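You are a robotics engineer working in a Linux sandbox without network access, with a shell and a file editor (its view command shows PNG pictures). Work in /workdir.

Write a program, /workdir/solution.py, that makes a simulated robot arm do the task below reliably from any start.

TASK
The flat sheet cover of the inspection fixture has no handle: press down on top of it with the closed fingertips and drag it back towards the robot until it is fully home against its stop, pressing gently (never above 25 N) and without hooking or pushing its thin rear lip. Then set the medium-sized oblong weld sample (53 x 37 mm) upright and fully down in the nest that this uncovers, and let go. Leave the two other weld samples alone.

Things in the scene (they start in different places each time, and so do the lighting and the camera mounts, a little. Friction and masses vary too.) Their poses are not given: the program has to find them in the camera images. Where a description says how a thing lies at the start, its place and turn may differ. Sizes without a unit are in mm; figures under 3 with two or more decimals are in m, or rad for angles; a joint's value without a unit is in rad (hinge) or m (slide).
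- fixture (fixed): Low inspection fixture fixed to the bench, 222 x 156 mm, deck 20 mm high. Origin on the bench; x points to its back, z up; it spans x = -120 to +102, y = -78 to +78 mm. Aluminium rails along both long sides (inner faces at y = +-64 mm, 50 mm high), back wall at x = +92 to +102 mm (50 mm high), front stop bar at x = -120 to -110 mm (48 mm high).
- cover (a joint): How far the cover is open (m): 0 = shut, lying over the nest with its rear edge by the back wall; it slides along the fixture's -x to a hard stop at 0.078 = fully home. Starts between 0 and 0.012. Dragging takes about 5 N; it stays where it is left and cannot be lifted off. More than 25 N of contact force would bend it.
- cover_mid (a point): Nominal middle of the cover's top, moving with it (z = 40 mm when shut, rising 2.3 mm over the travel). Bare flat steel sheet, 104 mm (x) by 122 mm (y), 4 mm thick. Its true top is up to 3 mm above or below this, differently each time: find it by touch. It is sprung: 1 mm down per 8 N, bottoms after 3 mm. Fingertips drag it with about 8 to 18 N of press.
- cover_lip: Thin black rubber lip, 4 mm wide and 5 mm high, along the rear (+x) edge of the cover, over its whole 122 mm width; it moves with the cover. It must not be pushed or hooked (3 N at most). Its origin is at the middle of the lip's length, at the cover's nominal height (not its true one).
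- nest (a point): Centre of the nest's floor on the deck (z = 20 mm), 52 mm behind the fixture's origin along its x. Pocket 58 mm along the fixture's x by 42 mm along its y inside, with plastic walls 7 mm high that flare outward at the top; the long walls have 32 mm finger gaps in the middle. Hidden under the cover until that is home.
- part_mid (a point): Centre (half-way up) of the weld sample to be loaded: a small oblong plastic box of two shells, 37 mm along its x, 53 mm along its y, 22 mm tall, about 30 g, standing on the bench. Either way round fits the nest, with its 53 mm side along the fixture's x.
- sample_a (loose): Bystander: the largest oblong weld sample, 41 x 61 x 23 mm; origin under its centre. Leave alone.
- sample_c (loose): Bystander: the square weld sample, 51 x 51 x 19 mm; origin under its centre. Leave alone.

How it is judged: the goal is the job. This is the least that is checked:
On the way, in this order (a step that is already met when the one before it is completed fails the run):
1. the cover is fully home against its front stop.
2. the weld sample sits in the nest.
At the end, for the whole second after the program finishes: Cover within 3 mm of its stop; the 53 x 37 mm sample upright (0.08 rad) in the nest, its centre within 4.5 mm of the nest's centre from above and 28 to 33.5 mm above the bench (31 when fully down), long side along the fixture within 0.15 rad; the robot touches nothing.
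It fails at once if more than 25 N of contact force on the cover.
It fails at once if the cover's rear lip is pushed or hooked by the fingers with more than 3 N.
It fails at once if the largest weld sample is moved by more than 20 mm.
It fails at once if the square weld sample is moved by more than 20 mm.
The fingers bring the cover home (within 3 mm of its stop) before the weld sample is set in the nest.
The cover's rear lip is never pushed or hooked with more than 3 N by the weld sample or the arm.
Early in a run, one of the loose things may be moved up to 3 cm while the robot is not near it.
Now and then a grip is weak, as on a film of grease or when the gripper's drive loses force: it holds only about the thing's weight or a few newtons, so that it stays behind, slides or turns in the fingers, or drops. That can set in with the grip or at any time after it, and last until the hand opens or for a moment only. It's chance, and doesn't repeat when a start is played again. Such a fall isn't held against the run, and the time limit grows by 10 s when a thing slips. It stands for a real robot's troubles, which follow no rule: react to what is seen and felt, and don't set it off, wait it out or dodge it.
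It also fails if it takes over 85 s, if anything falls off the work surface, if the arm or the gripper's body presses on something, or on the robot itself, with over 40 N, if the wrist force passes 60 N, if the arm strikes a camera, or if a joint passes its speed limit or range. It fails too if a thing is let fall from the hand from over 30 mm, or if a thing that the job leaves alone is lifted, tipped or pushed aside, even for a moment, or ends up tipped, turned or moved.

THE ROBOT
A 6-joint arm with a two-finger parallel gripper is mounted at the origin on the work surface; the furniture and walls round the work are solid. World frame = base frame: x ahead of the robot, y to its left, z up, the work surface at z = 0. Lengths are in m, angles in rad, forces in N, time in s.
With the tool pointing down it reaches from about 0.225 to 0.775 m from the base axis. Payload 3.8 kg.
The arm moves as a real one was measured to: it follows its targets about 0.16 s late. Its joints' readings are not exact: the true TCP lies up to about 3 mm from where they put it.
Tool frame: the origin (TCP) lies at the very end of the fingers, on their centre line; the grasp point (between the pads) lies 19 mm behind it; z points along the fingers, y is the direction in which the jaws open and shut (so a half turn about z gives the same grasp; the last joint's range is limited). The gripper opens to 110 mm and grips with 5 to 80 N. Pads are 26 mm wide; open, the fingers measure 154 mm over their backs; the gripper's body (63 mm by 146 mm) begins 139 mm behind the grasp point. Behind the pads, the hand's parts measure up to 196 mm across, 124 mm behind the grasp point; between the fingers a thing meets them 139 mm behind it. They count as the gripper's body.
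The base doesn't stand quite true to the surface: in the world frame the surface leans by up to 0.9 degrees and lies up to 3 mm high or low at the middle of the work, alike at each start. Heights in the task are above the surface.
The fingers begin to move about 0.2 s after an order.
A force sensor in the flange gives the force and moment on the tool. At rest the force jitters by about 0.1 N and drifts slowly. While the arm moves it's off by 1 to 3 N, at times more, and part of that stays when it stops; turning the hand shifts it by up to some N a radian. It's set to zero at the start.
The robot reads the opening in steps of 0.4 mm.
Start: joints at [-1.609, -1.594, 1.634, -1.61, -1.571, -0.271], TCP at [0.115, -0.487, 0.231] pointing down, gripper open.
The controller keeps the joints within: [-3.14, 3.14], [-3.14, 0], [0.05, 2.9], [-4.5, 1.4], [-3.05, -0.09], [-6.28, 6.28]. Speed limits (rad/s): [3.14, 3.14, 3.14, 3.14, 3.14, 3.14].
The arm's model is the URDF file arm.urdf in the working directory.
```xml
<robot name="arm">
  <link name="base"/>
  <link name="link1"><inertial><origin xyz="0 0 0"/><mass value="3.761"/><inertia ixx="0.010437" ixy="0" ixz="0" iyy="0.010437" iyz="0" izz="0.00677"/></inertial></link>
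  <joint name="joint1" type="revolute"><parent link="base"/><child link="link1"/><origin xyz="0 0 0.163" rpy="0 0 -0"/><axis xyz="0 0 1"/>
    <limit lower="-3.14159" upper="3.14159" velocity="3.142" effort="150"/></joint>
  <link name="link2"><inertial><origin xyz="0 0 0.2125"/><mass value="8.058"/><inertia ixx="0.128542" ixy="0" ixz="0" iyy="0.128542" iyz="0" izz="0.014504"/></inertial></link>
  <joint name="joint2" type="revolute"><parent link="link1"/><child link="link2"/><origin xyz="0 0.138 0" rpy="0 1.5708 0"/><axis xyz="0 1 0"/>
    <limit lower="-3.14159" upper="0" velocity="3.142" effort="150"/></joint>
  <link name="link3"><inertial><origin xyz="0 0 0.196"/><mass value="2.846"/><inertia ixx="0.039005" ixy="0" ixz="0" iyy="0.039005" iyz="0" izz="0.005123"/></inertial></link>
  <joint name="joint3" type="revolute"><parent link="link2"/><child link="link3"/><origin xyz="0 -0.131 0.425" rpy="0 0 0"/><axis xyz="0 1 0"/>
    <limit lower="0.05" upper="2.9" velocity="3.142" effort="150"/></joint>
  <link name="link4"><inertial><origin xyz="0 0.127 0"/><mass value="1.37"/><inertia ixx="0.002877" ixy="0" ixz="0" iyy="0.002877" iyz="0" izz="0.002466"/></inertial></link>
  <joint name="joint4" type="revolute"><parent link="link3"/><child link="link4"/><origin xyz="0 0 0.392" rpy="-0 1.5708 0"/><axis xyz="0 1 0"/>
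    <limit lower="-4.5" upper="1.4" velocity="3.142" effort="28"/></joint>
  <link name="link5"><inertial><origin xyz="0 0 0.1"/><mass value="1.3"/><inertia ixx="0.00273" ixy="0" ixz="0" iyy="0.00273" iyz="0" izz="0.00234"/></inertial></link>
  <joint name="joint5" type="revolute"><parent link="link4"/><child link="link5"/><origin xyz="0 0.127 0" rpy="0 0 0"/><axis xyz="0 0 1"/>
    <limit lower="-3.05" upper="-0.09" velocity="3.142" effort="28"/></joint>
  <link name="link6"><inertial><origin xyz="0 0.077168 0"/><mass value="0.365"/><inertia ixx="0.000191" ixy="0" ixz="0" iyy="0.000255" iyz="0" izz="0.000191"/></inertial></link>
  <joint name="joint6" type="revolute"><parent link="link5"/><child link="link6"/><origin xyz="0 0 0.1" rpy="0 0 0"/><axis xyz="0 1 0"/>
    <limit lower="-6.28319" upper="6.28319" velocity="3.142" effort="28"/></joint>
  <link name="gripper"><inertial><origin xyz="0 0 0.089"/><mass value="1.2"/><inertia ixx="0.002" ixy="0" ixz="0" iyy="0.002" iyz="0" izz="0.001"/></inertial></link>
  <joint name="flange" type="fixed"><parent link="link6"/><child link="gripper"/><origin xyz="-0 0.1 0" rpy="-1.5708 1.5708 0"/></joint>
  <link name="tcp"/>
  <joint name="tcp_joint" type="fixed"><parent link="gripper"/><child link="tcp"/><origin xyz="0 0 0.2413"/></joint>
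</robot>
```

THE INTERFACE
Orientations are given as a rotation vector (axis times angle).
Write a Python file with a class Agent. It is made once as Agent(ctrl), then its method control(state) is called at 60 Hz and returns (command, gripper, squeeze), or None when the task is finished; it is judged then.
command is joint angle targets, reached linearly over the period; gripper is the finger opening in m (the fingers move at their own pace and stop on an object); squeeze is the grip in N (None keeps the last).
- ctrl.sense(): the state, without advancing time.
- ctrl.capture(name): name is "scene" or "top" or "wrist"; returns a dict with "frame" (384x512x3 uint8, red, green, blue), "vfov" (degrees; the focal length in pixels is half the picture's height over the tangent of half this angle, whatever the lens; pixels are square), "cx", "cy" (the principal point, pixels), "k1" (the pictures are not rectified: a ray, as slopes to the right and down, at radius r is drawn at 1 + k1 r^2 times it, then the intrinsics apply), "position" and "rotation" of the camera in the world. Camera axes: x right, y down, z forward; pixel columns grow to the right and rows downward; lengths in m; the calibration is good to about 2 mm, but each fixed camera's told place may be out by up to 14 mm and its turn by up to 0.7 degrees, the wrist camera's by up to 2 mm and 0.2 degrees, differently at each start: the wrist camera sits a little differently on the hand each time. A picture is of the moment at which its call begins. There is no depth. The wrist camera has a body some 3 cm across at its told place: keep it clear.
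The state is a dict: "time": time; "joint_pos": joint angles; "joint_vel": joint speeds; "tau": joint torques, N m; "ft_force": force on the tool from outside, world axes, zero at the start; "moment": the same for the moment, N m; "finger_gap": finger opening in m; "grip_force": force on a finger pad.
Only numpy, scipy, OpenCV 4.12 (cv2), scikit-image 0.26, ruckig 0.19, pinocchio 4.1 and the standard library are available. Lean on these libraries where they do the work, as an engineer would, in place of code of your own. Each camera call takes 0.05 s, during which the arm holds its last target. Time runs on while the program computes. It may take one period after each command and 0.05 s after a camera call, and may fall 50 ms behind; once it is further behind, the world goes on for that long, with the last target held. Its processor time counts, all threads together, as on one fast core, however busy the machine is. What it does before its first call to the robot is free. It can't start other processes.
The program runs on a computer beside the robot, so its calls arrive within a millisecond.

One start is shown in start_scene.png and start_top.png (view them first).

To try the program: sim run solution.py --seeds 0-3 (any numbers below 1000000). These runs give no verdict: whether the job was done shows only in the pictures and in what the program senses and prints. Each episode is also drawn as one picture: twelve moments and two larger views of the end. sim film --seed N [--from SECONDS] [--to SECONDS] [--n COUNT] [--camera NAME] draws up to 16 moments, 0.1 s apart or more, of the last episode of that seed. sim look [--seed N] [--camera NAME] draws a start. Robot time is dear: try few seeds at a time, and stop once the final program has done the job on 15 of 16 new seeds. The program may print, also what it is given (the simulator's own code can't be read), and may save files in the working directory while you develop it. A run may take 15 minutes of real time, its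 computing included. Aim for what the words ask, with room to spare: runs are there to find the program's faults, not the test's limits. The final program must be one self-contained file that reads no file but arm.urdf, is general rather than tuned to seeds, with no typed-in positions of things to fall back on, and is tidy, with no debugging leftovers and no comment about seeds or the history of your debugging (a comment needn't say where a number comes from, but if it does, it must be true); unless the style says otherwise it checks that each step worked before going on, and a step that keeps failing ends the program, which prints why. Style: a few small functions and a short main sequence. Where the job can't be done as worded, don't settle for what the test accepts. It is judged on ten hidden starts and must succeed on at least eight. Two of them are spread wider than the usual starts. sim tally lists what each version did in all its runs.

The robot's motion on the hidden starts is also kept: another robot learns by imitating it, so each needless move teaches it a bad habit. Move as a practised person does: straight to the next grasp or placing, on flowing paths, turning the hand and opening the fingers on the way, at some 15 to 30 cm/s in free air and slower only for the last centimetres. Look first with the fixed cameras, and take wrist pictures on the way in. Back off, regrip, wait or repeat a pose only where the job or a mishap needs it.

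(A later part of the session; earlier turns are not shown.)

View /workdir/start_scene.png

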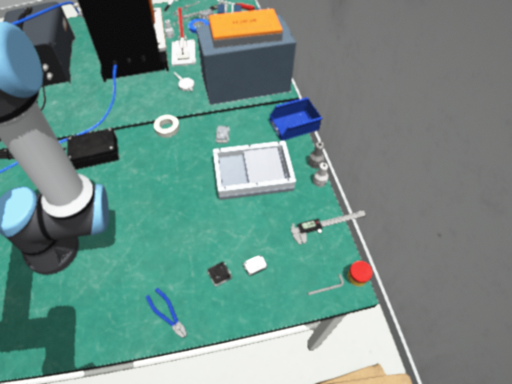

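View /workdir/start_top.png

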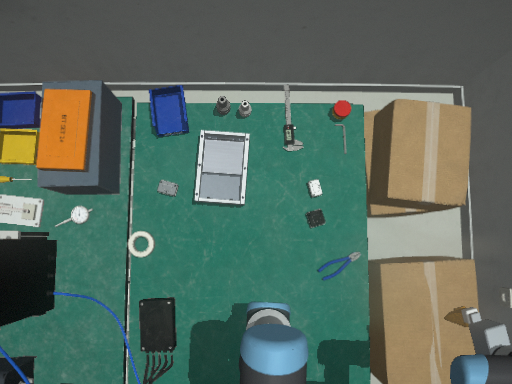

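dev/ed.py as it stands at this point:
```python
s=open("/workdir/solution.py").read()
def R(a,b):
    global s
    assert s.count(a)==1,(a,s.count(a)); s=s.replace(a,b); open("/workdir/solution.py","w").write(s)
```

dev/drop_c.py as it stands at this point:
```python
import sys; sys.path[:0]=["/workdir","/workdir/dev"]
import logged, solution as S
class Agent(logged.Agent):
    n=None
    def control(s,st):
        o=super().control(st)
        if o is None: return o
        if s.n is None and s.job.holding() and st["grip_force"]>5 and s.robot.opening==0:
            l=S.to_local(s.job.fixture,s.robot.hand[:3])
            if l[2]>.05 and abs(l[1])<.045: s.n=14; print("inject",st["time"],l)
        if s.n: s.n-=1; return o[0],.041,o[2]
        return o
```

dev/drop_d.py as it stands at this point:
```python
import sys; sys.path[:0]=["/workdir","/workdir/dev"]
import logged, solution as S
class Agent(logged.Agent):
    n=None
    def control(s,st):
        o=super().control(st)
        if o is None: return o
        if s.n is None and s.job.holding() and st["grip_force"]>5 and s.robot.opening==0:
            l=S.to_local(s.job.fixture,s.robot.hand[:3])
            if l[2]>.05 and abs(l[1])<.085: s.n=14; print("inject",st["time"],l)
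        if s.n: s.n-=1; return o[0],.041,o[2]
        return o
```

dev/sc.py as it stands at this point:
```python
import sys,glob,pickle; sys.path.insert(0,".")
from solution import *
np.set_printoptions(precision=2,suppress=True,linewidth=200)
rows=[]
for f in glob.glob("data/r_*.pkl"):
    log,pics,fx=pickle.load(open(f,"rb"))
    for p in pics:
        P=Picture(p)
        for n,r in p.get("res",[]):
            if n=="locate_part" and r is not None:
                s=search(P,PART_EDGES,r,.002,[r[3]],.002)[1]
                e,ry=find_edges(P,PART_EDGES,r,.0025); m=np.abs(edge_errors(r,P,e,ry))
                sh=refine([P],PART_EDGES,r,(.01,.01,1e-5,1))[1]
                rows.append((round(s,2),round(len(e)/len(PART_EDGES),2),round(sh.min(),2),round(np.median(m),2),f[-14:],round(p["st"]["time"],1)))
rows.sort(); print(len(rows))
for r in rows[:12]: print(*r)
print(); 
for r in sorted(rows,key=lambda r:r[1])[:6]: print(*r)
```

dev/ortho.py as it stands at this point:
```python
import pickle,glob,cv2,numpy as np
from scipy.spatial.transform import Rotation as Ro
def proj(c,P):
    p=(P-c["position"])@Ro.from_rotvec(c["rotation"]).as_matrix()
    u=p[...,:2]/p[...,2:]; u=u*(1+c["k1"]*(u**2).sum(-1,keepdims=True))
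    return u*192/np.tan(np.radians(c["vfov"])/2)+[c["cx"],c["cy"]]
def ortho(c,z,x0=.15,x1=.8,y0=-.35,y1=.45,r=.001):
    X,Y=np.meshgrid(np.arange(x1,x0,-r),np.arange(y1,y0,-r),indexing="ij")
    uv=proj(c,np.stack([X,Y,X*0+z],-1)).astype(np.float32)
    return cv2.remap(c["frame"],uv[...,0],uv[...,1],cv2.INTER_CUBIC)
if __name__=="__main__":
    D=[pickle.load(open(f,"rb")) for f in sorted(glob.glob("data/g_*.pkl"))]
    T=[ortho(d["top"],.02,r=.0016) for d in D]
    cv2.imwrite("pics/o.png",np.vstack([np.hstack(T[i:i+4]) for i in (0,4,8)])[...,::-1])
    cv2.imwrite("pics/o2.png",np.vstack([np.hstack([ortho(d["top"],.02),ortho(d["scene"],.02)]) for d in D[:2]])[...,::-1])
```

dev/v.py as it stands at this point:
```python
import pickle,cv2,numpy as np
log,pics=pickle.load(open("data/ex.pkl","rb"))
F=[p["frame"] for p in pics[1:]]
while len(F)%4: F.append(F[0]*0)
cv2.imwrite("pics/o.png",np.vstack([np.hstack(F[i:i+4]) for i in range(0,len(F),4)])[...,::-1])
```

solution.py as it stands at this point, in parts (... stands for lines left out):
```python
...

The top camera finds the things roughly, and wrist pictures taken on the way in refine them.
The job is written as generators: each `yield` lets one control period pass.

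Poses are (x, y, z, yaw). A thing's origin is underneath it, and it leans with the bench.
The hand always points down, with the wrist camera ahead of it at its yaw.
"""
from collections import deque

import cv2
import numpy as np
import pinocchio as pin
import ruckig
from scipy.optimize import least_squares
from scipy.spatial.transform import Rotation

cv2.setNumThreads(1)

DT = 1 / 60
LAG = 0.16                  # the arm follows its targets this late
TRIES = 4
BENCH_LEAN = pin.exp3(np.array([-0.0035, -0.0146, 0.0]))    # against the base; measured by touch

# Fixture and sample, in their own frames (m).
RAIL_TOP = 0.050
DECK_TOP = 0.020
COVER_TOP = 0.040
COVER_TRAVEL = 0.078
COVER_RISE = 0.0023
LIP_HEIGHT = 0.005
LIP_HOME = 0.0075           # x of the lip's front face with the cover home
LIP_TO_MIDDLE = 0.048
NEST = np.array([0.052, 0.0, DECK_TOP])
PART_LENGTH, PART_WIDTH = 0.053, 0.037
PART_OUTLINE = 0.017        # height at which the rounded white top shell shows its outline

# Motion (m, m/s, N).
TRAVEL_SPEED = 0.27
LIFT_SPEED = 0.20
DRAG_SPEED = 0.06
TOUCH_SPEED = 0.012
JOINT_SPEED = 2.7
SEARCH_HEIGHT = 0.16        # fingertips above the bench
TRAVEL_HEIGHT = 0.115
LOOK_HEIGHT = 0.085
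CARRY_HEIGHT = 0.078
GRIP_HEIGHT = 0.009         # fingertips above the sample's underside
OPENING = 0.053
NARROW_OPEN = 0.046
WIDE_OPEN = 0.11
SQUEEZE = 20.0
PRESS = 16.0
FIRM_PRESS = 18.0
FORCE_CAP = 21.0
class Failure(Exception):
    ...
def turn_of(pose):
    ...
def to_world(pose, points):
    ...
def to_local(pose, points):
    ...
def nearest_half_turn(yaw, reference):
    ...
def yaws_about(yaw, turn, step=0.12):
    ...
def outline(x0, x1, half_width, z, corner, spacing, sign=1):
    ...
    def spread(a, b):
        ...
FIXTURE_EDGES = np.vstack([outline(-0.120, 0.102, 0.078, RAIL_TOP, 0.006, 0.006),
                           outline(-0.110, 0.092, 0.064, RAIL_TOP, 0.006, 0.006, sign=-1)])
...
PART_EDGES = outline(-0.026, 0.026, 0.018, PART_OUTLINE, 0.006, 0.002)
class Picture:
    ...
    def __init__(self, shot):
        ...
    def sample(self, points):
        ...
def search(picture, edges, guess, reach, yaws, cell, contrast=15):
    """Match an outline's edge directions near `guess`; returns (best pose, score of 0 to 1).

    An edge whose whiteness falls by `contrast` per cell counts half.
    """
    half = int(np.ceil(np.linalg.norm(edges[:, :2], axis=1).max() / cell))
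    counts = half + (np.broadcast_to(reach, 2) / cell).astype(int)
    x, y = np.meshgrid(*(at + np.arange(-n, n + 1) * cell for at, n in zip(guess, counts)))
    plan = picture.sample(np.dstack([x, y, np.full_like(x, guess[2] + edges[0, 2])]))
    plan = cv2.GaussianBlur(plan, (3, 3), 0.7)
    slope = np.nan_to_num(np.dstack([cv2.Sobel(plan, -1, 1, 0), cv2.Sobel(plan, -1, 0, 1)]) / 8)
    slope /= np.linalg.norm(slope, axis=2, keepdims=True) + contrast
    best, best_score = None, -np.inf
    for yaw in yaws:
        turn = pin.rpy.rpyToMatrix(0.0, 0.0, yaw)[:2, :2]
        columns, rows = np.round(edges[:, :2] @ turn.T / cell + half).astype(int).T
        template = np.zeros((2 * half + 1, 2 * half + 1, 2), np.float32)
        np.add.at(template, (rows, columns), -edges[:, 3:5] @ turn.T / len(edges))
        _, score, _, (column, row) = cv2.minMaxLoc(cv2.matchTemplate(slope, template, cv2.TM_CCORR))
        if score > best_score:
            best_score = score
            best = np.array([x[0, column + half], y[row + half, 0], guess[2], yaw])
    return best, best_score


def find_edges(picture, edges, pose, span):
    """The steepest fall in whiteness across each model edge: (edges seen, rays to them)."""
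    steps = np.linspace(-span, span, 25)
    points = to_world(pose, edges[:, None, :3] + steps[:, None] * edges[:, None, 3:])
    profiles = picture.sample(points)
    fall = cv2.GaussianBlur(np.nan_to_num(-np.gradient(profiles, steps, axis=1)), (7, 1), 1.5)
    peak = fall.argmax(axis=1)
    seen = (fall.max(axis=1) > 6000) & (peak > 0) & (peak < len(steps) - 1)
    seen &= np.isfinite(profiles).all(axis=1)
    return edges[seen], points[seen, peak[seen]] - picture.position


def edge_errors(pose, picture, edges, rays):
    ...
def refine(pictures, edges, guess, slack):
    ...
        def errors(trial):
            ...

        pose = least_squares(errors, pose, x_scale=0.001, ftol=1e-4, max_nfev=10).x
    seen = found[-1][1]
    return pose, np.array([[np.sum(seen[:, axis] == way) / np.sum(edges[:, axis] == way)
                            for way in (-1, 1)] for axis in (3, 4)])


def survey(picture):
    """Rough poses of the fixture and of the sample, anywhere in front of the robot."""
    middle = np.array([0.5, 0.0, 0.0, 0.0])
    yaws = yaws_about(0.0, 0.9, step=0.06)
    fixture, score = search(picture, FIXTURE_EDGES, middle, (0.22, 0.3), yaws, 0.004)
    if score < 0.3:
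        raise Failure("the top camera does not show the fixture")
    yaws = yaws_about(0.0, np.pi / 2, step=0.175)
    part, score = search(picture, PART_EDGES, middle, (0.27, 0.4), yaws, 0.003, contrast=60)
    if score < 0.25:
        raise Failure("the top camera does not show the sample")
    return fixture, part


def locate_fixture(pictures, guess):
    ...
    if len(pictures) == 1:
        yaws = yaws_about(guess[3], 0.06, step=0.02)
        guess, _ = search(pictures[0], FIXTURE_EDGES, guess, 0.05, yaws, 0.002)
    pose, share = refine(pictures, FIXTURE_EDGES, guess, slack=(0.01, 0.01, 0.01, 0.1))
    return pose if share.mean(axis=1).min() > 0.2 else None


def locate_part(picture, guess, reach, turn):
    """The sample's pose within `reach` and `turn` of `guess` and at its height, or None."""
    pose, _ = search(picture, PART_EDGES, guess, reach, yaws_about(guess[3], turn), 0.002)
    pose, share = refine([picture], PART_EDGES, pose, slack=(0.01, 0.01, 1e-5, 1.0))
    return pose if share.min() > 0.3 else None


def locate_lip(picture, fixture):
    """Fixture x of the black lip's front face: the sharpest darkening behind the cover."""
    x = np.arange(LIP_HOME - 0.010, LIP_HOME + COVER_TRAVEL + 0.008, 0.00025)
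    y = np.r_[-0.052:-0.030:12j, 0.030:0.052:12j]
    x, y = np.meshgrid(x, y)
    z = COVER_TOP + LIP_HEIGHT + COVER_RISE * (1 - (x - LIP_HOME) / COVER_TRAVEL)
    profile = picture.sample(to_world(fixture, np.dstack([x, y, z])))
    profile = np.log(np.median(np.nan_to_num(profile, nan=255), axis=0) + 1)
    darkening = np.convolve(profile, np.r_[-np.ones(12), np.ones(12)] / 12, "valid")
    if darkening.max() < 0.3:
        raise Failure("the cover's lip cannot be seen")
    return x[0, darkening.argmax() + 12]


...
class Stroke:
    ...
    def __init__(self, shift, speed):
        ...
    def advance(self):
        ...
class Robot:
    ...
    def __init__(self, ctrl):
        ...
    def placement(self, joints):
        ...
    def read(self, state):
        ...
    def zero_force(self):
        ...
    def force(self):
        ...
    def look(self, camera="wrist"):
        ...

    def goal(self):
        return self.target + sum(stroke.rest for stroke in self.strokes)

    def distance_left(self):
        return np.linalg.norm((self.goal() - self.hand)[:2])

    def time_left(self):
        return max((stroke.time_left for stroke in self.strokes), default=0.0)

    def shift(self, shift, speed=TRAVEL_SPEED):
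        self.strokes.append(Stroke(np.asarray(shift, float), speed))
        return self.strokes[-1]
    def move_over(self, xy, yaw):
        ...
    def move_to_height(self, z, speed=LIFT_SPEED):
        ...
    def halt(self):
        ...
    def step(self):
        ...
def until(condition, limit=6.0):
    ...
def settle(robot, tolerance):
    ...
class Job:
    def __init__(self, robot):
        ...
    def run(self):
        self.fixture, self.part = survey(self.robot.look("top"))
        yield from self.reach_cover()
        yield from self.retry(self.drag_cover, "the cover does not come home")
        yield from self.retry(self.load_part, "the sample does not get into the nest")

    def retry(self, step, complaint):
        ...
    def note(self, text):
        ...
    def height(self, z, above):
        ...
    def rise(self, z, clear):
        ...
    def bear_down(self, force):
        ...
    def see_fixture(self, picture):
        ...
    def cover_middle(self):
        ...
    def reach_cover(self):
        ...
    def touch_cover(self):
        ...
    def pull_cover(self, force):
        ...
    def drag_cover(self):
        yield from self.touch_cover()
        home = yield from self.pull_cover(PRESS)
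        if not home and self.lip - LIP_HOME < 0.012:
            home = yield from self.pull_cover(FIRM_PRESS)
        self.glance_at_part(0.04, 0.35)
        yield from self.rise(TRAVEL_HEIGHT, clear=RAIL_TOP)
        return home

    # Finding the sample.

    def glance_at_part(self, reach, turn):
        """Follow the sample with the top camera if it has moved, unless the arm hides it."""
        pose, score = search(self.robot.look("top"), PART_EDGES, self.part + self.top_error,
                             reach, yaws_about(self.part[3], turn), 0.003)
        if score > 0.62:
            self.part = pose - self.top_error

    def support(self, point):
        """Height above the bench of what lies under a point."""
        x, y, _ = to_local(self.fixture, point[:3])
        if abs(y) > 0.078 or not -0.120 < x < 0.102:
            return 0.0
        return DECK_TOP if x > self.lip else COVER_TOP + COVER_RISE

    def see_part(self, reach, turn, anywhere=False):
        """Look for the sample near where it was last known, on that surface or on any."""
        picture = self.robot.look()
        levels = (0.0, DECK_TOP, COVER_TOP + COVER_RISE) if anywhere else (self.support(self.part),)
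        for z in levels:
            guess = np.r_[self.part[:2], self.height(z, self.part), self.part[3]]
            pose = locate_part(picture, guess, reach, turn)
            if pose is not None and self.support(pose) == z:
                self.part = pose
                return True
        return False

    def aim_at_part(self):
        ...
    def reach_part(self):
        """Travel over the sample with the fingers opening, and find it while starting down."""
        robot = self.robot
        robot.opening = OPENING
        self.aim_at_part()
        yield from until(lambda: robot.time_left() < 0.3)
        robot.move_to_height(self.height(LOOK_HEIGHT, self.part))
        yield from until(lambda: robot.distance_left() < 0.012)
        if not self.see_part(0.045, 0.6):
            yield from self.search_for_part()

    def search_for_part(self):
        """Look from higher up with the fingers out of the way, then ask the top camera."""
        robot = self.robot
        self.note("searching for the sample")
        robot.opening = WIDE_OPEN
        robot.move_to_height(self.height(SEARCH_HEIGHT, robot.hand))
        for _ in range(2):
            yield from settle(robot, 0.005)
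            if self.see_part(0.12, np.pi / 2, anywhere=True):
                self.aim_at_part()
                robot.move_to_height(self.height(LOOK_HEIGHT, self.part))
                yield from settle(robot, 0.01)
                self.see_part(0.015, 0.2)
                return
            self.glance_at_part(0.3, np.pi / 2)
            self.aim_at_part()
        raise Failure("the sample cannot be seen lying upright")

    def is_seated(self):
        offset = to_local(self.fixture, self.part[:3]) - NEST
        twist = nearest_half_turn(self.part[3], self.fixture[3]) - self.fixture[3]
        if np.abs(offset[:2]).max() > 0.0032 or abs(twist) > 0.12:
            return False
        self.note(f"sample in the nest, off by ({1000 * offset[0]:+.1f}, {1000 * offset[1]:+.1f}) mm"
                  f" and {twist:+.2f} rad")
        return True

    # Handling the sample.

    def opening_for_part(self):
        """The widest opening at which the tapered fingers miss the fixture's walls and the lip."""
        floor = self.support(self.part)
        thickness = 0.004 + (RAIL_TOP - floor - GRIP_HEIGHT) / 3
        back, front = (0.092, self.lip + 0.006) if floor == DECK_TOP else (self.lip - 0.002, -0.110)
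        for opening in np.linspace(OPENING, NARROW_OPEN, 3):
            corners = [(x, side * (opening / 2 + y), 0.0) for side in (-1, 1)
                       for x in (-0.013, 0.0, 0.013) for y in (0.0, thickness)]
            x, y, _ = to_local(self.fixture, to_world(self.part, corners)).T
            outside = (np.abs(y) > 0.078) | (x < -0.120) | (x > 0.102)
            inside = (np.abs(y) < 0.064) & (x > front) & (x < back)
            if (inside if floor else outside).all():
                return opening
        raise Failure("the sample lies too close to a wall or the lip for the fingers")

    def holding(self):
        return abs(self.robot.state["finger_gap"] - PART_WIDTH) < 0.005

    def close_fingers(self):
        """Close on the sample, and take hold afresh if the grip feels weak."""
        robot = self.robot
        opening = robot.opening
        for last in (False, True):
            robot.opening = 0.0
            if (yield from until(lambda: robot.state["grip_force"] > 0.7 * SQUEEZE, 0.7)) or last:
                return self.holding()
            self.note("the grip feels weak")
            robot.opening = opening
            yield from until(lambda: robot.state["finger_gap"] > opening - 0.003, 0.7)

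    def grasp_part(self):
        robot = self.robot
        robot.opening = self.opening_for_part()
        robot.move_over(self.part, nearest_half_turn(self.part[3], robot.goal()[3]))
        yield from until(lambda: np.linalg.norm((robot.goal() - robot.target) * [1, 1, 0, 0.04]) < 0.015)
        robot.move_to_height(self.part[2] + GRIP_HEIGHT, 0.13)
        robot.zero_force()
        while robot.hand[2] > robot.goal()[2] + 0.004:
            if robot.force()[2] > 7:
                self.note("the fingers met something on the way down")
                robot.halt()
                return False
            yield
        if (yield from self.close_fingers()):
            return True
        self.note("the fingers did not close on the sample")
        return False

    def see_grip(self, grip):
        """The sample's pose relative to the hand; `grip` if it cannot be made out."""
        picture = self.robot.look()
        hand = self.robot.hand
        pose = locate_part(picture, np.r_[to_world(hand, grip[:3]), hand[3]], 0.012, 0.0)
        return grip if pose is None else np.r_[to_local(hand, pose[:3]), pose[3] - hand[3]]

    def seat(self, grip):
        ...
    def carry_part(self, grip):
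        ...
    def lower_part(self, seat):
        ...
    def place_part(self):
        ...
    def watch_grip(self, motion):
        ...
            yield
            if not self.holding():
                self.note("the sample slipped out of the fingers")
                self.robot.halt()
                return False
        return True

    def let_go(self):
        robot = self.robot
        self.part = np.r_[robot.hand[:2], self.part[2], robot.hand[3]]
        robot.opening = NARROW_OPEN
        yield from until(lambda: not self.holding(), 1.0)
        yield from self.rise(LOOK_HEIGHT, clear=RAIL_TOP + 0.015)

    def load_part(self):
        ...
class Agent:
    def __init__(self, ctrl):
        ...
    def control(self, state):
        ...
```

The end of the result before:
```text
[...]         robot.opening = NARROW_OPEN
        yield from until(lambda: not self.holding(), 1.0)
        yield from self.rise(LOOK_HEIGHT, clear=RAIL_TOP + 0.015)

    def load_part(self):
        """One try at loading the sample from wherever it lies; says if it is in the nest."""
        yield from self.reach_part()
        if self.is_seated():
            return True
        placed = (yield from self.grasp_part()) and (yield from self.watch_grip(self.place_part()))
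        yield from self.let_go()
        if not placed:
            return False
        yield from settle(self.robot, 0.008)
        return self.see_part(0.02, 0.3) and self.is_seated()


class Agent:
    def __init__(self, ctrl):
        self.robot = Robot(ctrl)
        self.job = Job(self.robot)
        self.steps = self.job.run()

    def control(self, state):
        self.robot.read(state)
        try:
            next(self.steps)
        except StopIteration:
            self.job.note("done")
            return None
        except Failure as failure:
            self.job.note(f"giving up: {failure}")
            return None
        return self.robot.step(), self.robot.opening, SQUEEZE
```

```bash
cd /workdir; PYTHONPATH=dev python3 - <<'E'
import ed
from ed import R
def between(a,b,new):
    s=ed.s; i=s.index(a); j=s.index(b,i); R(s[i:j],new)
R("from collections import deque\n","from collections import deque\nfrom itertools import islice\n")
R('''near `guess`; returns (best pose, score of 0 to 1).

''','''near `guess`; yields (pose, score), best first.

''')
between("    best, best_score = None","def find_edges",'''    scores = []
    for yaw in yaws:
        turn = pin.rpy.rpyToMatrix(0.0, 0.0, yaw)[:2, :2]
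        columns, rows = np.round(edges[:, :2] @ turn.T / cell + half).astype(int).T
        template = np.zeros((2 * half + 1, 2 * half + 1, 2), np.float32)
        np.add.at(template, (rows, columns), -edges[:, 3:5] @ turn.T / len(edges))
        scores.append(cv2.matchTemplate(slope, template, cv2.TM_CCORR))
    scores = np.array(scores)
    while scores.max() > 0:
        k, row, column = np.unravel_index(scores.argmax(), scores.shape)
        yield np.array([x[0, column + half], y[row + half, 0], guess[2], yaws[k]]), scores.max()
        scores[:, max(row - 3, 0):row + 4, max(column - 3, 0):column + 4] = 0


def best(matches, least):
    """The first match's pose if it scores at least `least`, otherwise None."""
    pose, score = next(matches, (None, 0.0))
    return pose if score >= least else None


''')
between("def survey(","def locate_lip",'''def spot_fixture(picture):
    """The fixture's rough pose, anywhere in front of the robot with its back away from it."""
    yaws = yaws_about(0.0, 0.9, step=0.06)
    pose = best(search(picture, FIXTURE_EDGES, WORK_MIDDLE, (0.22, 0.3), yaws, 0.004), 0.3)
    if pose is None:
        raise Failure("the top camera does not show the fixture")
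    return pose


def spot_part(picture):
    """The sample's rough pose: the whitest oblong of its size within the arm's reach."""
    yaws = yaws_about(0.0, np.pi / 2, step=0.175)
    matches = search(picture, PART_EDGES, WORK_MIDDLE, (0.27, 0.4), yaws, 0.003, contrast=60)
    pose = best((match for match in matches if np.hypot(*match[0][:2]) < REACH), 0.25)
    if pose is None:
        raise Failure("the top camera does not show the sample")
    return pose


def locate_fixture(pictures, guess):
    """The fixture's pose from wrist pictures, or None."""
    if len(pictures) == 1:
        yaws = yaws_about(guess[3], 0.06, step=0.02)
        guess = best(search(pictures[0], FIXTURE_EDGES, guess, 0.05, yaws, 0.002), 0.2)
        if guess is None:
            return None
    pose, share = refine(pictures, FIXTURE_EDGES, guess, slack=(0.01, 0.01, 0.01, 0.1))
    return pose if share.mean(axis=1).min() > 0.2 else None


def locate_part(picture, guess, reach, turn):
    """The sample's pose within `reach` and `turn` of `guess` and at its height, or None."""
    matches = search(picture, PART_EDGES, guess, reach, yaws_about(guess[3], turn), 0.002)
    for match, _ in islice(matches, 4):
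        pose, share = refine([picture], PART_EDGES, match, slack=(0.01, 0.01, 1e-5, 1.0))
        if share.min() > 0.3 and share.mean() > 0.75:
            return pose
    return None


''')
R("# Fixture and sample, in","REACH = 0.77\nWORK_MIDDLE = np.array([0.5, 0.0, 0.0, 0.0])    # centre of the area that is searched\n\n# Fixture and sample, in")
R("measured by touch\n\nREACH","measured by touch\nREACH")
R('''        self.fixture, self.part = survey(self.robot.look("top"))
''','''        overview = self.robot.look("top")
        self.fixture, self.part = spot_fixture(overview), spot_part(overview)
''')
R("self.glance_at_part(0.04, 0.35)\n","self.glance_at_part()\n")
between("    def glance_at_part","    def support",'''    def glance_at_part(self):
        """Follow the sample with the top camera if it has moved, unless the arm hides it."""
        pose = best(search(self.robot.look("top"), PART_EDGES, self.part + self.top_error,
                           0.04, yaws_about(self.part[3], 0.35), 0.003), 0.62)
        if pose is not None:
            self.part = pose - self.top_error

''')
R('''        yield from until(lambda: robot.distance_left() < 0.012)
        if not self.see_part(0.045''','''        yield from until(lambda: robot.distance_left() < 0.012 and robot.fingers_arrived())
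        if not self.see_part(0.045''')
R('''    def time_left(self):''','''    def fingers_arrived(self):
        return abs(self.state["finger_gap"] - self.opening) < 0.003

    def time_left(self):''')
R('''lambda: robot.state["finger_gap"] > opening - 0.003, 0.7)''','''robot.fingers_arrived, 0.7)''')
between('''        """Look from higher up''',"    def is_seated",'''        """Look from higher up with the fingers out of the way, then where the top camera says."""
        robot = self.robot
        self.note("searching for the sample")
        robot.opening = WIDE_OPEN
        robot.move_to_height(self.height(SEARCH_HEIGHT, robot.hand))
        yield from settle(robot, 0.01)
        if not self.see_part(0.12, np.pi / 2, anywhere=True):
            self.part = spot_part(robot.look("top")) - self.top_error
            self.aim_at_part()
            yield from settle(robot, 0.01)
            if not self.see_part(0.06, np.pi / 2, anywhere=True):
                raise Failure("the sample cannot be seen lying upright")
        self.aim_at_part()
        robot.move_to_height(self.height(LOOK_HEIGHT, self.part))
        yield from settle(robot, 0.015)
        self.see_part(0.015, 0.2)

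''')
R("max() > 0.0032","max() > 0.0026")
between("    def opening_for_part","    def close_fingers",'''    def opening_for(self, pose, width):
        """The widest useful opening at which the tapered fingers miss the walls and the lip."""
        floor = self.support(pose)
        thickness = 0.004 + (RAIL_TOP - floor - GRIP_HEIGHT) / 3
        back, front = (0.092, self.lip + 0.006) if floor == DECK_TOP else (self.lip - 0.002, -0.110)
        for opening in width + np.linspace(OPENING, NARROW_OPEN, 3) - PART_WIDTH:
            corners = [(x, side * (opening / 2 + y), 0.0) for side in (-1, 1)
                       for x in (-0.013, 0.0, 0.013) for y in (0.0, thickness)]
            x, y, _ = to_local(self.fixture, to_world(pose, corners)).T
            outside = (np.abs(y) > 0.078) | (x < -0.120) | (x > 0.102)
            inside = (np.abs(y) < 0.064) & (x > front) & (x < back)
            if (inside if floor else outside).all():
                return opening
        return None

    def holding(self, width=PART_WIDTH):
        return abs(self.robot.state["finger_gap"] - width) < 0.005

''')
R('''or last:
                return self.holding()''','''or last:
                return''')
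between("    def grasp_part","    def see_grip",'''    def grasp(self, pose, width):
        """Come down around the sample and close across `width`; says if it is held."""
        robot = self.robot
        opening = self.opening_for(pose, width)
        if opening is None:
            raise Failure("the sample lies too close to a wall or the lip for the fingers")
        robot.opening = opening
        stroke = robot.move_over(pose, nearest_half_turn(pose[3], robot.goal()[3]))
        yield from until(lambda: stroke.time_left < 0.4)
        robot.move_to_height(pose[2] + GRIP_HEIGHT, 0.13)
        robot.zero_force()
        while robot.hand[2] > robot.goal()[2] + 0.004:
            if robot.force()[2] > 7:
                self.note("the fingers met something on the way down")
                robot.halt()
                return False
            yield
        yield from self.close_fingers()
        if not self.holding(width):
            self.note("the fingers did not close on the sample")
        return self.holding(width)

    def slide_part_clear(self):
        """Take a sample that lies beside a rail by its ends, and slide it out to make room."""
        robot = self.robot
        self.note("sliding the sample away from the fixture")
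        if (yield from self.grasp(self.part + (0, 0, 0, np.pi / 2), PART_LENGTH)):
            side = np.sign(to_local(self.fixture, self.part[:3])[1])
            robot.shift(np.r_[turn_of(self.fixture) @ (0.0, 0.03 * side, 0.001), 0.0])
            yield from settle(robot, 0.002)
        yield from self.let_go(PART_LENGTH)
        self.part[3] += np.pi / 2

''')
between("    def let_go","class Agent",'''    def let_go(self, width=PART_WIDTH):
        robot = self.robot
        self.part = np.r_[robot.hand[:2], self.part[2], robot.hand[3]]
        robot.opening = NARROW_OPEN + width - PART_WIDTH
        yield from until(lambda: not self.holding(width), 1.0)
        yield from self.rise(LOOK_HEIGHT, clear=RAIL_TOP + 0.015)

    def load_part(self):
        """One try at loading the sample from wherever it lies; says if it is in the nest."""
        yield from self.reach_part()
        if self.is_seated():
            return True
        if self.opening_for(self.part, PART_WIDTH) is None:
            yield from self.slide_part_clear()
            return False
        placed = ((yield from self.grasp(self.part, PART_WIDTH))
                  and (yield from self.watch_grip(self.place_part())))
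        yield from self.let_go()
        if not placed:
            return False
        yield from settle(self.robot, 0.008)
        return self.see_part(0.02, 0.3) and self.is_seated()


''')
R("TRIES = 4","TRIES = 6")
E
cat > dev/re.py.txt <<'E'
import sys,glob,pickle,time; sys.path.insert(0,".")
from solution import *
np.set_printoptions(precision=4,suppress=True)
bad=0;T=[]
for f in glob.glob("data/r_*.pkl"):
    log,pics,fx=pickle.load(open(f,"rb"))
    for p in pics:
        P=Picture(p)
        for n,r in p.get("res",[]):
            if n=="locate_part" and r is not None:
                t=time.process_time(); q=locate_part(P,r+[.006,.004,0,.1],.045,.6); T.append(time.process_time()-t)
                if q is None or np.abs(q-r)[:2].max()>.0012: print(f,p["st"]["time"],r,q)
print(np.percentile(T,[50,90,100]))
log,pics,fx=pickle.load(open("data/r_8609625200.pkl","rb"))
p=[p for p in pics if abs(p["st"]["time"]-13.7)<.02][0]
print(locate_part(Picture(p),np.array([.58,.16,.019,.16]),.12,np.pi/2))
for f in sorted(glob.glob("data/g_*.pkl")):
    P=Picture(pickle.load(open(f,"rb"))["top"]); t=time.process_time(); print(spot_fixture(P),spot_part(P),round(time.process_time()-t,2))
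E
python3 dev/re.py.txt
sed 's/<.045/<.20/' dev/drop_c.py > dev/drop_e.py
```

```text
data/r_9102093142.pkl 12.1833 [ 0.5125  0.0718  0.0702 -0.0805] [ 0.5091  0.0723  0.0702 -0.0545]
data/r_9102093142.pkl 13.7667 [ 0.4996  0.1119  0.0186 -0.0583] None
data/r_9102093142.pkl 14.5333 [ 0.499   0.1141  0.0186 -0.0299] [ 0.5087  0.1123  0.0186 -0.0326]
data/r_9102093142.pkl 16.3167 [0.5265 0.1143 0.0186 0.0543] None
[0.0246 0.0346 0.0578]
[0.5803 0.1636 0.019  0.1741]
[0.564 0.108 0.    0.06 ] [0.542 0.297 0.    1.575] 0.3
[0.552 0.088 0.    0.24 ] [ 0.554 -0.078  0.     0.   ] 0.33
[ 0.452 -0.044  0.    -0.24 ] [ 0.587 -0.165  0.    -1.4  ] 0.27
[ 0.604  0.064  0.    -0.3  ] [ 0.632 -0.18   0.     1.225] 0.29
[ 0.616  0.088  0.    -0.12 ] [ 0.557 -0.276  0.    -0.175] 0.31
[ 0.504  0.068  0.    -0.24 ] [ 0.446 -0.093  0.     0.35 ] 0.31
[ 0.568  0.112  0.    -0.12 ] [ 0.38   0.219  0.    -1.225] 0.3
[ 0.448  0.116  0.    -0.06 ] [ 0.566 -0.282  0.     0.525] 0.31
[0.532 0.148 0.    0.18 ] [ 0.551 -0.255  0.    -1.05 ] 0.28
[ 0.448  0.128  0.    -0.24 ] [ 0.479  0.291  0.    -1.4  ] 0.27
[0.584 0.1   0.    0.18 ] [ 0.593 -0.096  0.    -1.4  ] 0.28
[ 0.58   0.016  0.    -0.18 ] [ 0.533 -0.174  0.     0.875] 0.31
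```

```bash
cd /workdir; cat > dev/t3.py <<'E'
import sys,pickle; sys.path.insert(0,".")
from solution import *
np.set_printoptions(precision=4,suppress=True,linewidth=200)
log,pics,fx=pickle.load(open("data/r_9102093142.pkl","rb")); F=[]
for t in (12.18,13.77,14.53):
    p=[p for p in pics if abs(p["st"]["time"]-t)<.02][0]; P=Picture(p); r=p["res"][-1][1]; print(t,r)
    for m,s in islice(search(P,PART_EDGES,r+[.006,.004,0,.1],.045,yaws_about(r[3]+.1,.6),.002),4):
        q,sh=refine([P],PART_EDGES,m,(.01,.01,1e-5,1)); print("  ",(m-r)*1000,round(s,2),(q-r)*1000,sh.ravel().round(2))
    x,y=np.meshgrid(np.arange(.045,-.045,-.00015),np.arange(.035,-.035,-.00015),indexing="ij")
    im=cv2.cvtColor(np.nan_to_num(P.sample(to_world(r,np.dstack([x,y,x*0+.017])))).astype(np.uint8),cv2.COLOR_GRAY2BGR)
    for e in PART_EDGES: cv2.circle(im,(int((.035-e[1])/.00015),int((.045-e[0])/.00015)),2,(0,0,255),-1)
    F.append(im)
cv2.imwrite("pics/o.png",np.hstack(F))
E
python3 dev/t3.py
```

View /workdir/pics/o.png

```text
12.18 [ 0.5125  0.0718  0.0702 -0.0805]
   [ -2.   0.   0. 100.] 0.71 [-3.3714  0.5093  0.     26.0214] [1. 1. 1. 1.]
   [ 18.   0.   0. 100.] 0.46 [ 19.5225  -1.6292  -0.0001 -19.6088] [1.   1.   1.   0.62]
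   [-16.   2.   0. 100.] 0.36 [-15.4081   0.9586  -0.      67.433 ] [0.   0.54 1.   0.71]
   [ 18. -14.   0. 100.] 0.35 [ 17.4598 -13.6514  -0.0001  12.7187] [0.85 1.   0.81 0.  ]
13.77 [ 0.4996  0.1119  0.0186 -0.0583]
   [ -2.   2.   0. -20.] 0.51 [ -0.2417   2.0481  -0.     -38.8001] [1.   0.   1.   0.76]
   [-10.   2.   0. -20.] 0.42 [-11.6498   3.1885  -0.     -16.9546] [1.   0.08 0.81 0.52]
   [  8.   0.   0. -20.] 0.41 [ 8.8381 -0.2793 -0.     12.38  ] [0.   0.77 0.62 0.86]
   [ 28.  46.   0. 100.] 0.34 [28.9492 44.3904 -0.     -8.3645] [0.   1.   0.05 0.9 ]
14.53 [ 0.499   0.1141  0.0186 -0.0299]
   [ -2.   0.   0. -20.] 0.52 [ -0.0941   0.1702  -0.     -13.1018] [1.   0.08 1.   0.57]
   [ 10.  -2.   0. -20.] 0.45 [ 9.6302 -1.8171 -0.0001 -2.7184] [1.   0.85 0.81 0.86]
   [-10.   0.   0. -20.] 0.43 [-11.4846   0.8961  -0.     -35.8954] [1.   0.   0.81 0.71]
   [ 30.  44.   0. -20.] 0.37 [ 29.1932  41.5048   0.     -42.8811] [0.23 1.   0.05 0.9 ]
```

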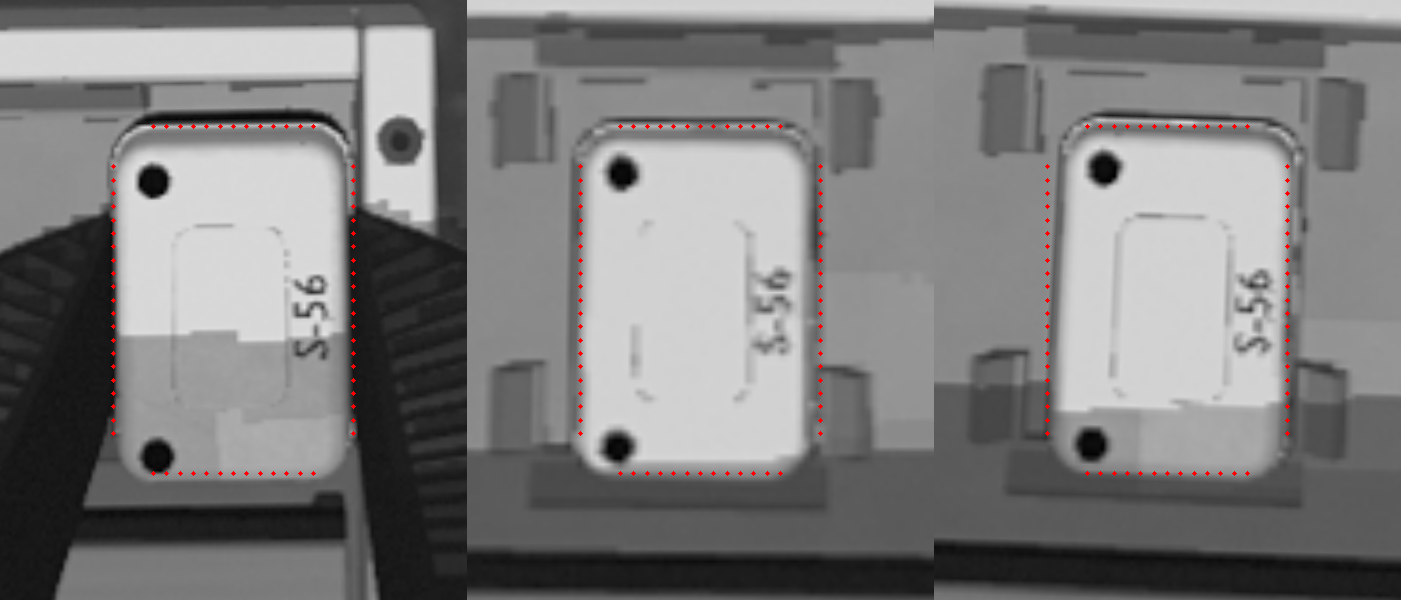

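```bash
cd /workdir; PYTHONPATH=dev python3 - <<'E'
import ed
from ed import R
def between(a,b,new):
    s=ed.s; i=s.index(a); j=s.index(b,i); R(s[i:j],new)
R("PART_OUTLINE =","PART_TOP = 0.022\nSCREW_X, SCREW_Y = 0.0205, 0.012     # the two screw holes in its top, both by one long side\nPART_OUTLINE =")
between("def locate_part(","def locate_lip",'''def find_screw(picture, pose, x, y):
    """The dark round hole within 5 mm of (x, y) on the sample's top, in its frame, or None."""
    cell, half = 0.00025, 12
    steps = np.arange(-half - 20, half + 21) * cell
    u, v = np.meshgrid(x + steps, y + steps)
    patch = picture.sample(to_world(pose, np.dstack([u, v, np.full_like(u, PART_TOP)])))
    hole = cv2.circle(np.ones((2 * half + 1, 2 * half + 1), np.float32), (half, half), 9, 0, -1)
    likeness = cv2.matchTemplate(np.log(np.nan_to_num(patch) + 10), hole, cv2.TM_CCOEFF_NORMED)
    _, score, _, (column, row) = cv2.minMaxLoc(likeness)
    return np.array([u[0, column + half], v[row + half, 0]]) if score > 0.75 else None


def fit_screws(picture, pose):
    """The sample's pose from its two screw holes, or None."""
    for side in (-1, 1):
        rear, fore = (find_screw(picture, pose, x, side * SCREW_Y) for x in (-SCREW_X, SCREW_X))
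        if rear is None or fore is None or abs(np.linalg.norm(fore - rear) - 2 * SCREW_X) > 0.0025:
            continue
        twist = np.arctan2(*(fore - rear)[::-1])
        centre = (rear + fore) / 2 - side * SCREW_Y * np.array([-np.sin(twist), np.cos(twist)])
        return np.r_[to_world(pose, [*centre, 0.0]), pose[3] + twist]
    return None


def locate_part(picture, guess, reach, turn):
    """The sample's pose within `reach` and `turn` of `guess` and at its height, or None.

    Shadows can mimic an end of its outline, so the screw holes decide when they are in view.
    """
    found = search(picture, PART_EDGES, guess, reach, yaws_about(guess[3], turn), 0.002)
    matches = [match for match, _ in islice(found, 4)]
    for match in matches:
        pose = fit_screws(picture, match)
        if pose is not None:
            return pose
    if not matches:
        return None
    pose, share = refine([picture], PART_EDGES, matches[0], slack=(0.01, 0.01, 1e-5, 1.0))
    return pose if share.min() > 0.5 and share.mean() > 0.85 else None


''')
E
cat > dev/t4.py <<'E'
import sys,glob,pickle; sys.path.insert(0,".")
from solution import *
np.set_printoptions(precision=2,suppress=True,linewidth=200)
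A=[]
for f in sorted(glob.glob("data/r_*.pkl")):
    log,pics,fx=pickle.load(open(f,"rb"))
    for p in pics:
        P=Picture(p)
        for n,r in p.get("res",[]):
            if n=="locate_part" and r is not None:
                ok=False
                for side in (-1,1):
                    a,b=(find_screw(P,r,x,side*SCREW_Y) for x in (-SCREW_X,SCREW_X))
                    if a is not None and b is not None:
                        ok=True; cam=to_local(r,P.position); sg=np.sign(cam[0])
                        A.append([side*sg,(a[0]+b[0])/2*side*1000,(a[0]+b[0])/2*sg*1000,(b[0]-a[0])*500,(a[1]+b[1])*side*500,(b[1]-a[1])/.041,abs(to_local(fx,r[:3])[2])<.005])
                if not ok: print("none",f,p["st"]["time"])
A=np.array(A); print(len(A))
for s in (-1,1):
    for b in (0,1): w=(A[:,0]==s)&(A[:,6]==b); print(s,b,w.sum(),A[w].mean(0)[1:6],A[w].std(0)[1:6])
print(A[:,3].min(),A[:,3].max())
log,pics=pickle.load(open("data/ex.pkl","rb"))
# the bystanders must never be taken for the sample
for f in glob.glob("data/r_*.pkl"):
    log,pics,fx=pickle.load(open(f,"rb")); true=[r for p in pics for n,r in p.get("res",[]) if n=="locate_part" and r is not None]
    for p in pics[1:3]:
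        P=Picture(p)
        for dy in (-.2,0,.2):
            q=locate_part(P,np.r_[P.position[0]-.05,P.position[1]+dy,fx[2],0],.12,np.pi/2)
            if q is not None and true: print("far view",f[-14:],(q-true[0])[:2]*1000)
E
python3 dev/t4.py;  python3 dev/re.py.txt | head -9
```

```text
none data/r_9102093142.pkl 16.3167
53
-1 0 13 [ 0.76 -0.76 20.11 11.12  0.  ] [0.43 0.43 0.08 0.37 0.01]
-1 1 19 [ 0.75 -0.75 20.04 10.86  0.  ] [0.4  0.4  0.1  0.22 0.01]
1 0 9 [-0.65 -0.65 20.18 10.97 -0.01] [0.79 0.79 0.16 0.47 0.02]
1 1 12 [-0.65 -0.65 20.21 10.95  0.  ] [0.49 0.49 0.5  0.31 0.01]
19.875 21.375
far view 6098278150.pkl [-1.63  0.61]
far view 6098278150.pkl [-2.5   0.03]
far view 2695877019.pkl [-0.4  -3.43]
far view 2695877019.pkl [-0.4  -3.43]
far view 5225882687.pkl [-5.77 18.09]
far view 5225882687.pkl [-4.78 19.48]
far view 2674996478.pkl [-1.5   0.53]
far view 2674996478.pkl [-2.71 -0.29]
far view 2674306858.pkl [-0.25 -2.85]
far view 2674306858.pkl [-0.25 -2.85]
far view 2674306858.pkl [-1.93 -4.14]
data/r_9102093142.pkl 8.8167 [ 0.5868 -0.2807  0.0013  0.5305] [ 0.5866 -0.282   0.0013  0.5356]
data/r_9102093142.pkl 10.0667 [ 0.5877 -0.2817  0.0013  0.5251] [ 0.5871 -0.2829  0.0013  0.5299]
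data/r_9102093142.pkl 14.5333 [ 0.499   0.1141  0.0186 -0.0299] [ 0.4987  0.1121  0.0186 -0.0806]
data/r_9102093142.pkl 16.3167 [0.5265 0.1143 0.0186 0.0543] None
data/r_5270486039.pkl 8.5833 [ 0.5371 -0.2664 -0.0023 -0.1977] [ 0.5363 -0.265  -0.0024 -0.1927]
data/r_5270486039.pkl 9.8333 [ 0.5355 -0.2671 -0.0023 -0.2013] [ 0.5356 -0.2659 -0.0023 -0.1964]
data/r_5270486039.pkl 11.5 [ 0.5377 -0.2636 -0.0021 -0.2115] [ 0.5376 -0.2622 -0.0021 -0.2002]
data/r_5270486039.pkl 12.75 [ 0.5369 -0.2645 -0.0021 -0.2109] [ 0.5371 -0.2632 -0.0021 -0.2185]
data/r_5270486039.pkl 14.8333 [ 0.6689  0.0379  0.068  -0.1136] [ 0.6687  0.0392  0.068  -0.1213]
```

```bash
cd /workdir; sed -i 's/SCREW_X, SCREW_Y = 0.0205, 0.012 /SCREW_X, SCREW_Y = 0.0201, 0.011 /' solution.py
(sim run dev/drop_c.py --seeds 6; sim run dev/drop_e.py --seeds 8; sed 's/<.045/<.115/' dev/drop_c.py > dev/drop_d.py; sim run dev/drop_d.py --seeds 5) | tee out.txt
```

```text
seed 6: ran (18.2 s, 0.08 s of it while the program computed)
  peaks (forces smoothed over 0.04 s; joint_speed as a share of its limit): {'wrist_N': 17.63, 'joint_speed': 0.49}
  printed:
    /workdir/data/r_482689360.pkl
      6.3 s: cover +0.0 mm from its stop
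    inject 12.0833 [ 0.06528854 -0.04173142  0.08034406]
     12.6 s: the sample slipped out of the fingers
     15.9 s: sample set down -0.3 mm from the expected height
     16.9 s: sample in the nest, off by (+0.6, -1.3) mm and -0.01 rad
     16.9 s: done
seed 6 drawn, picture: /workdir/pics/film_30_6.png
1 run
seed 8: ran (27.15 s, 0.07 s of it while the program computed)
  peaks (forces smoothed over 0.04 s; joint_speed as a share of its limit): {'wrist_N': 17.76, 'joint_speed': 0.5}
  printed:
    /workdir/data/r_9419593288.pkl
      6.6 s: cover -0.2 mm from its stop
     10.6 s: the sample slipped out of the fingers
    inject 13.8 [ 0.05309978 -0.19692074  0.07912768]
     14.3 s: the sample slipped out of the fingers
     14.8 s: searching for the sample
     16.3 s: sliding the sample away from the fixture
     24.9 s: sample set down -0.1 mm from the expected height
     25.8 s: sample in the nest, off by (+0.2, -0.5) mm and +0.01 rad
     25.8 s: done
seed 8 drawn, picture: /workdir/pics/film_31_8.png
1 run
seed 5: ran (15.37 s, 0.11 s of it while the program computed)
  peaks (forces smoothed over 0.04 s; joint_speed as a share of its limit): {'wrist_N': 17.82, 'joint_speed': 0.21}
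  printed:
    /workdir/data/r_3744538608.pkl
      6.5 s: cover +0.0 mm from its stop
    inject 11.625 [ 0.05334962 -0.11160126  0.07839304]
     12.1 s: the sample slipped out of the fingers
     12.5 s: searching for the sample
     14.0 s: sliding the sample away from the fixture
     14.0 s: giving up: the sample lies too close to a wall or the lip for the fingers
seed 5 drawn, picture: /workdir/pics/film_32_5.png
1 run
```

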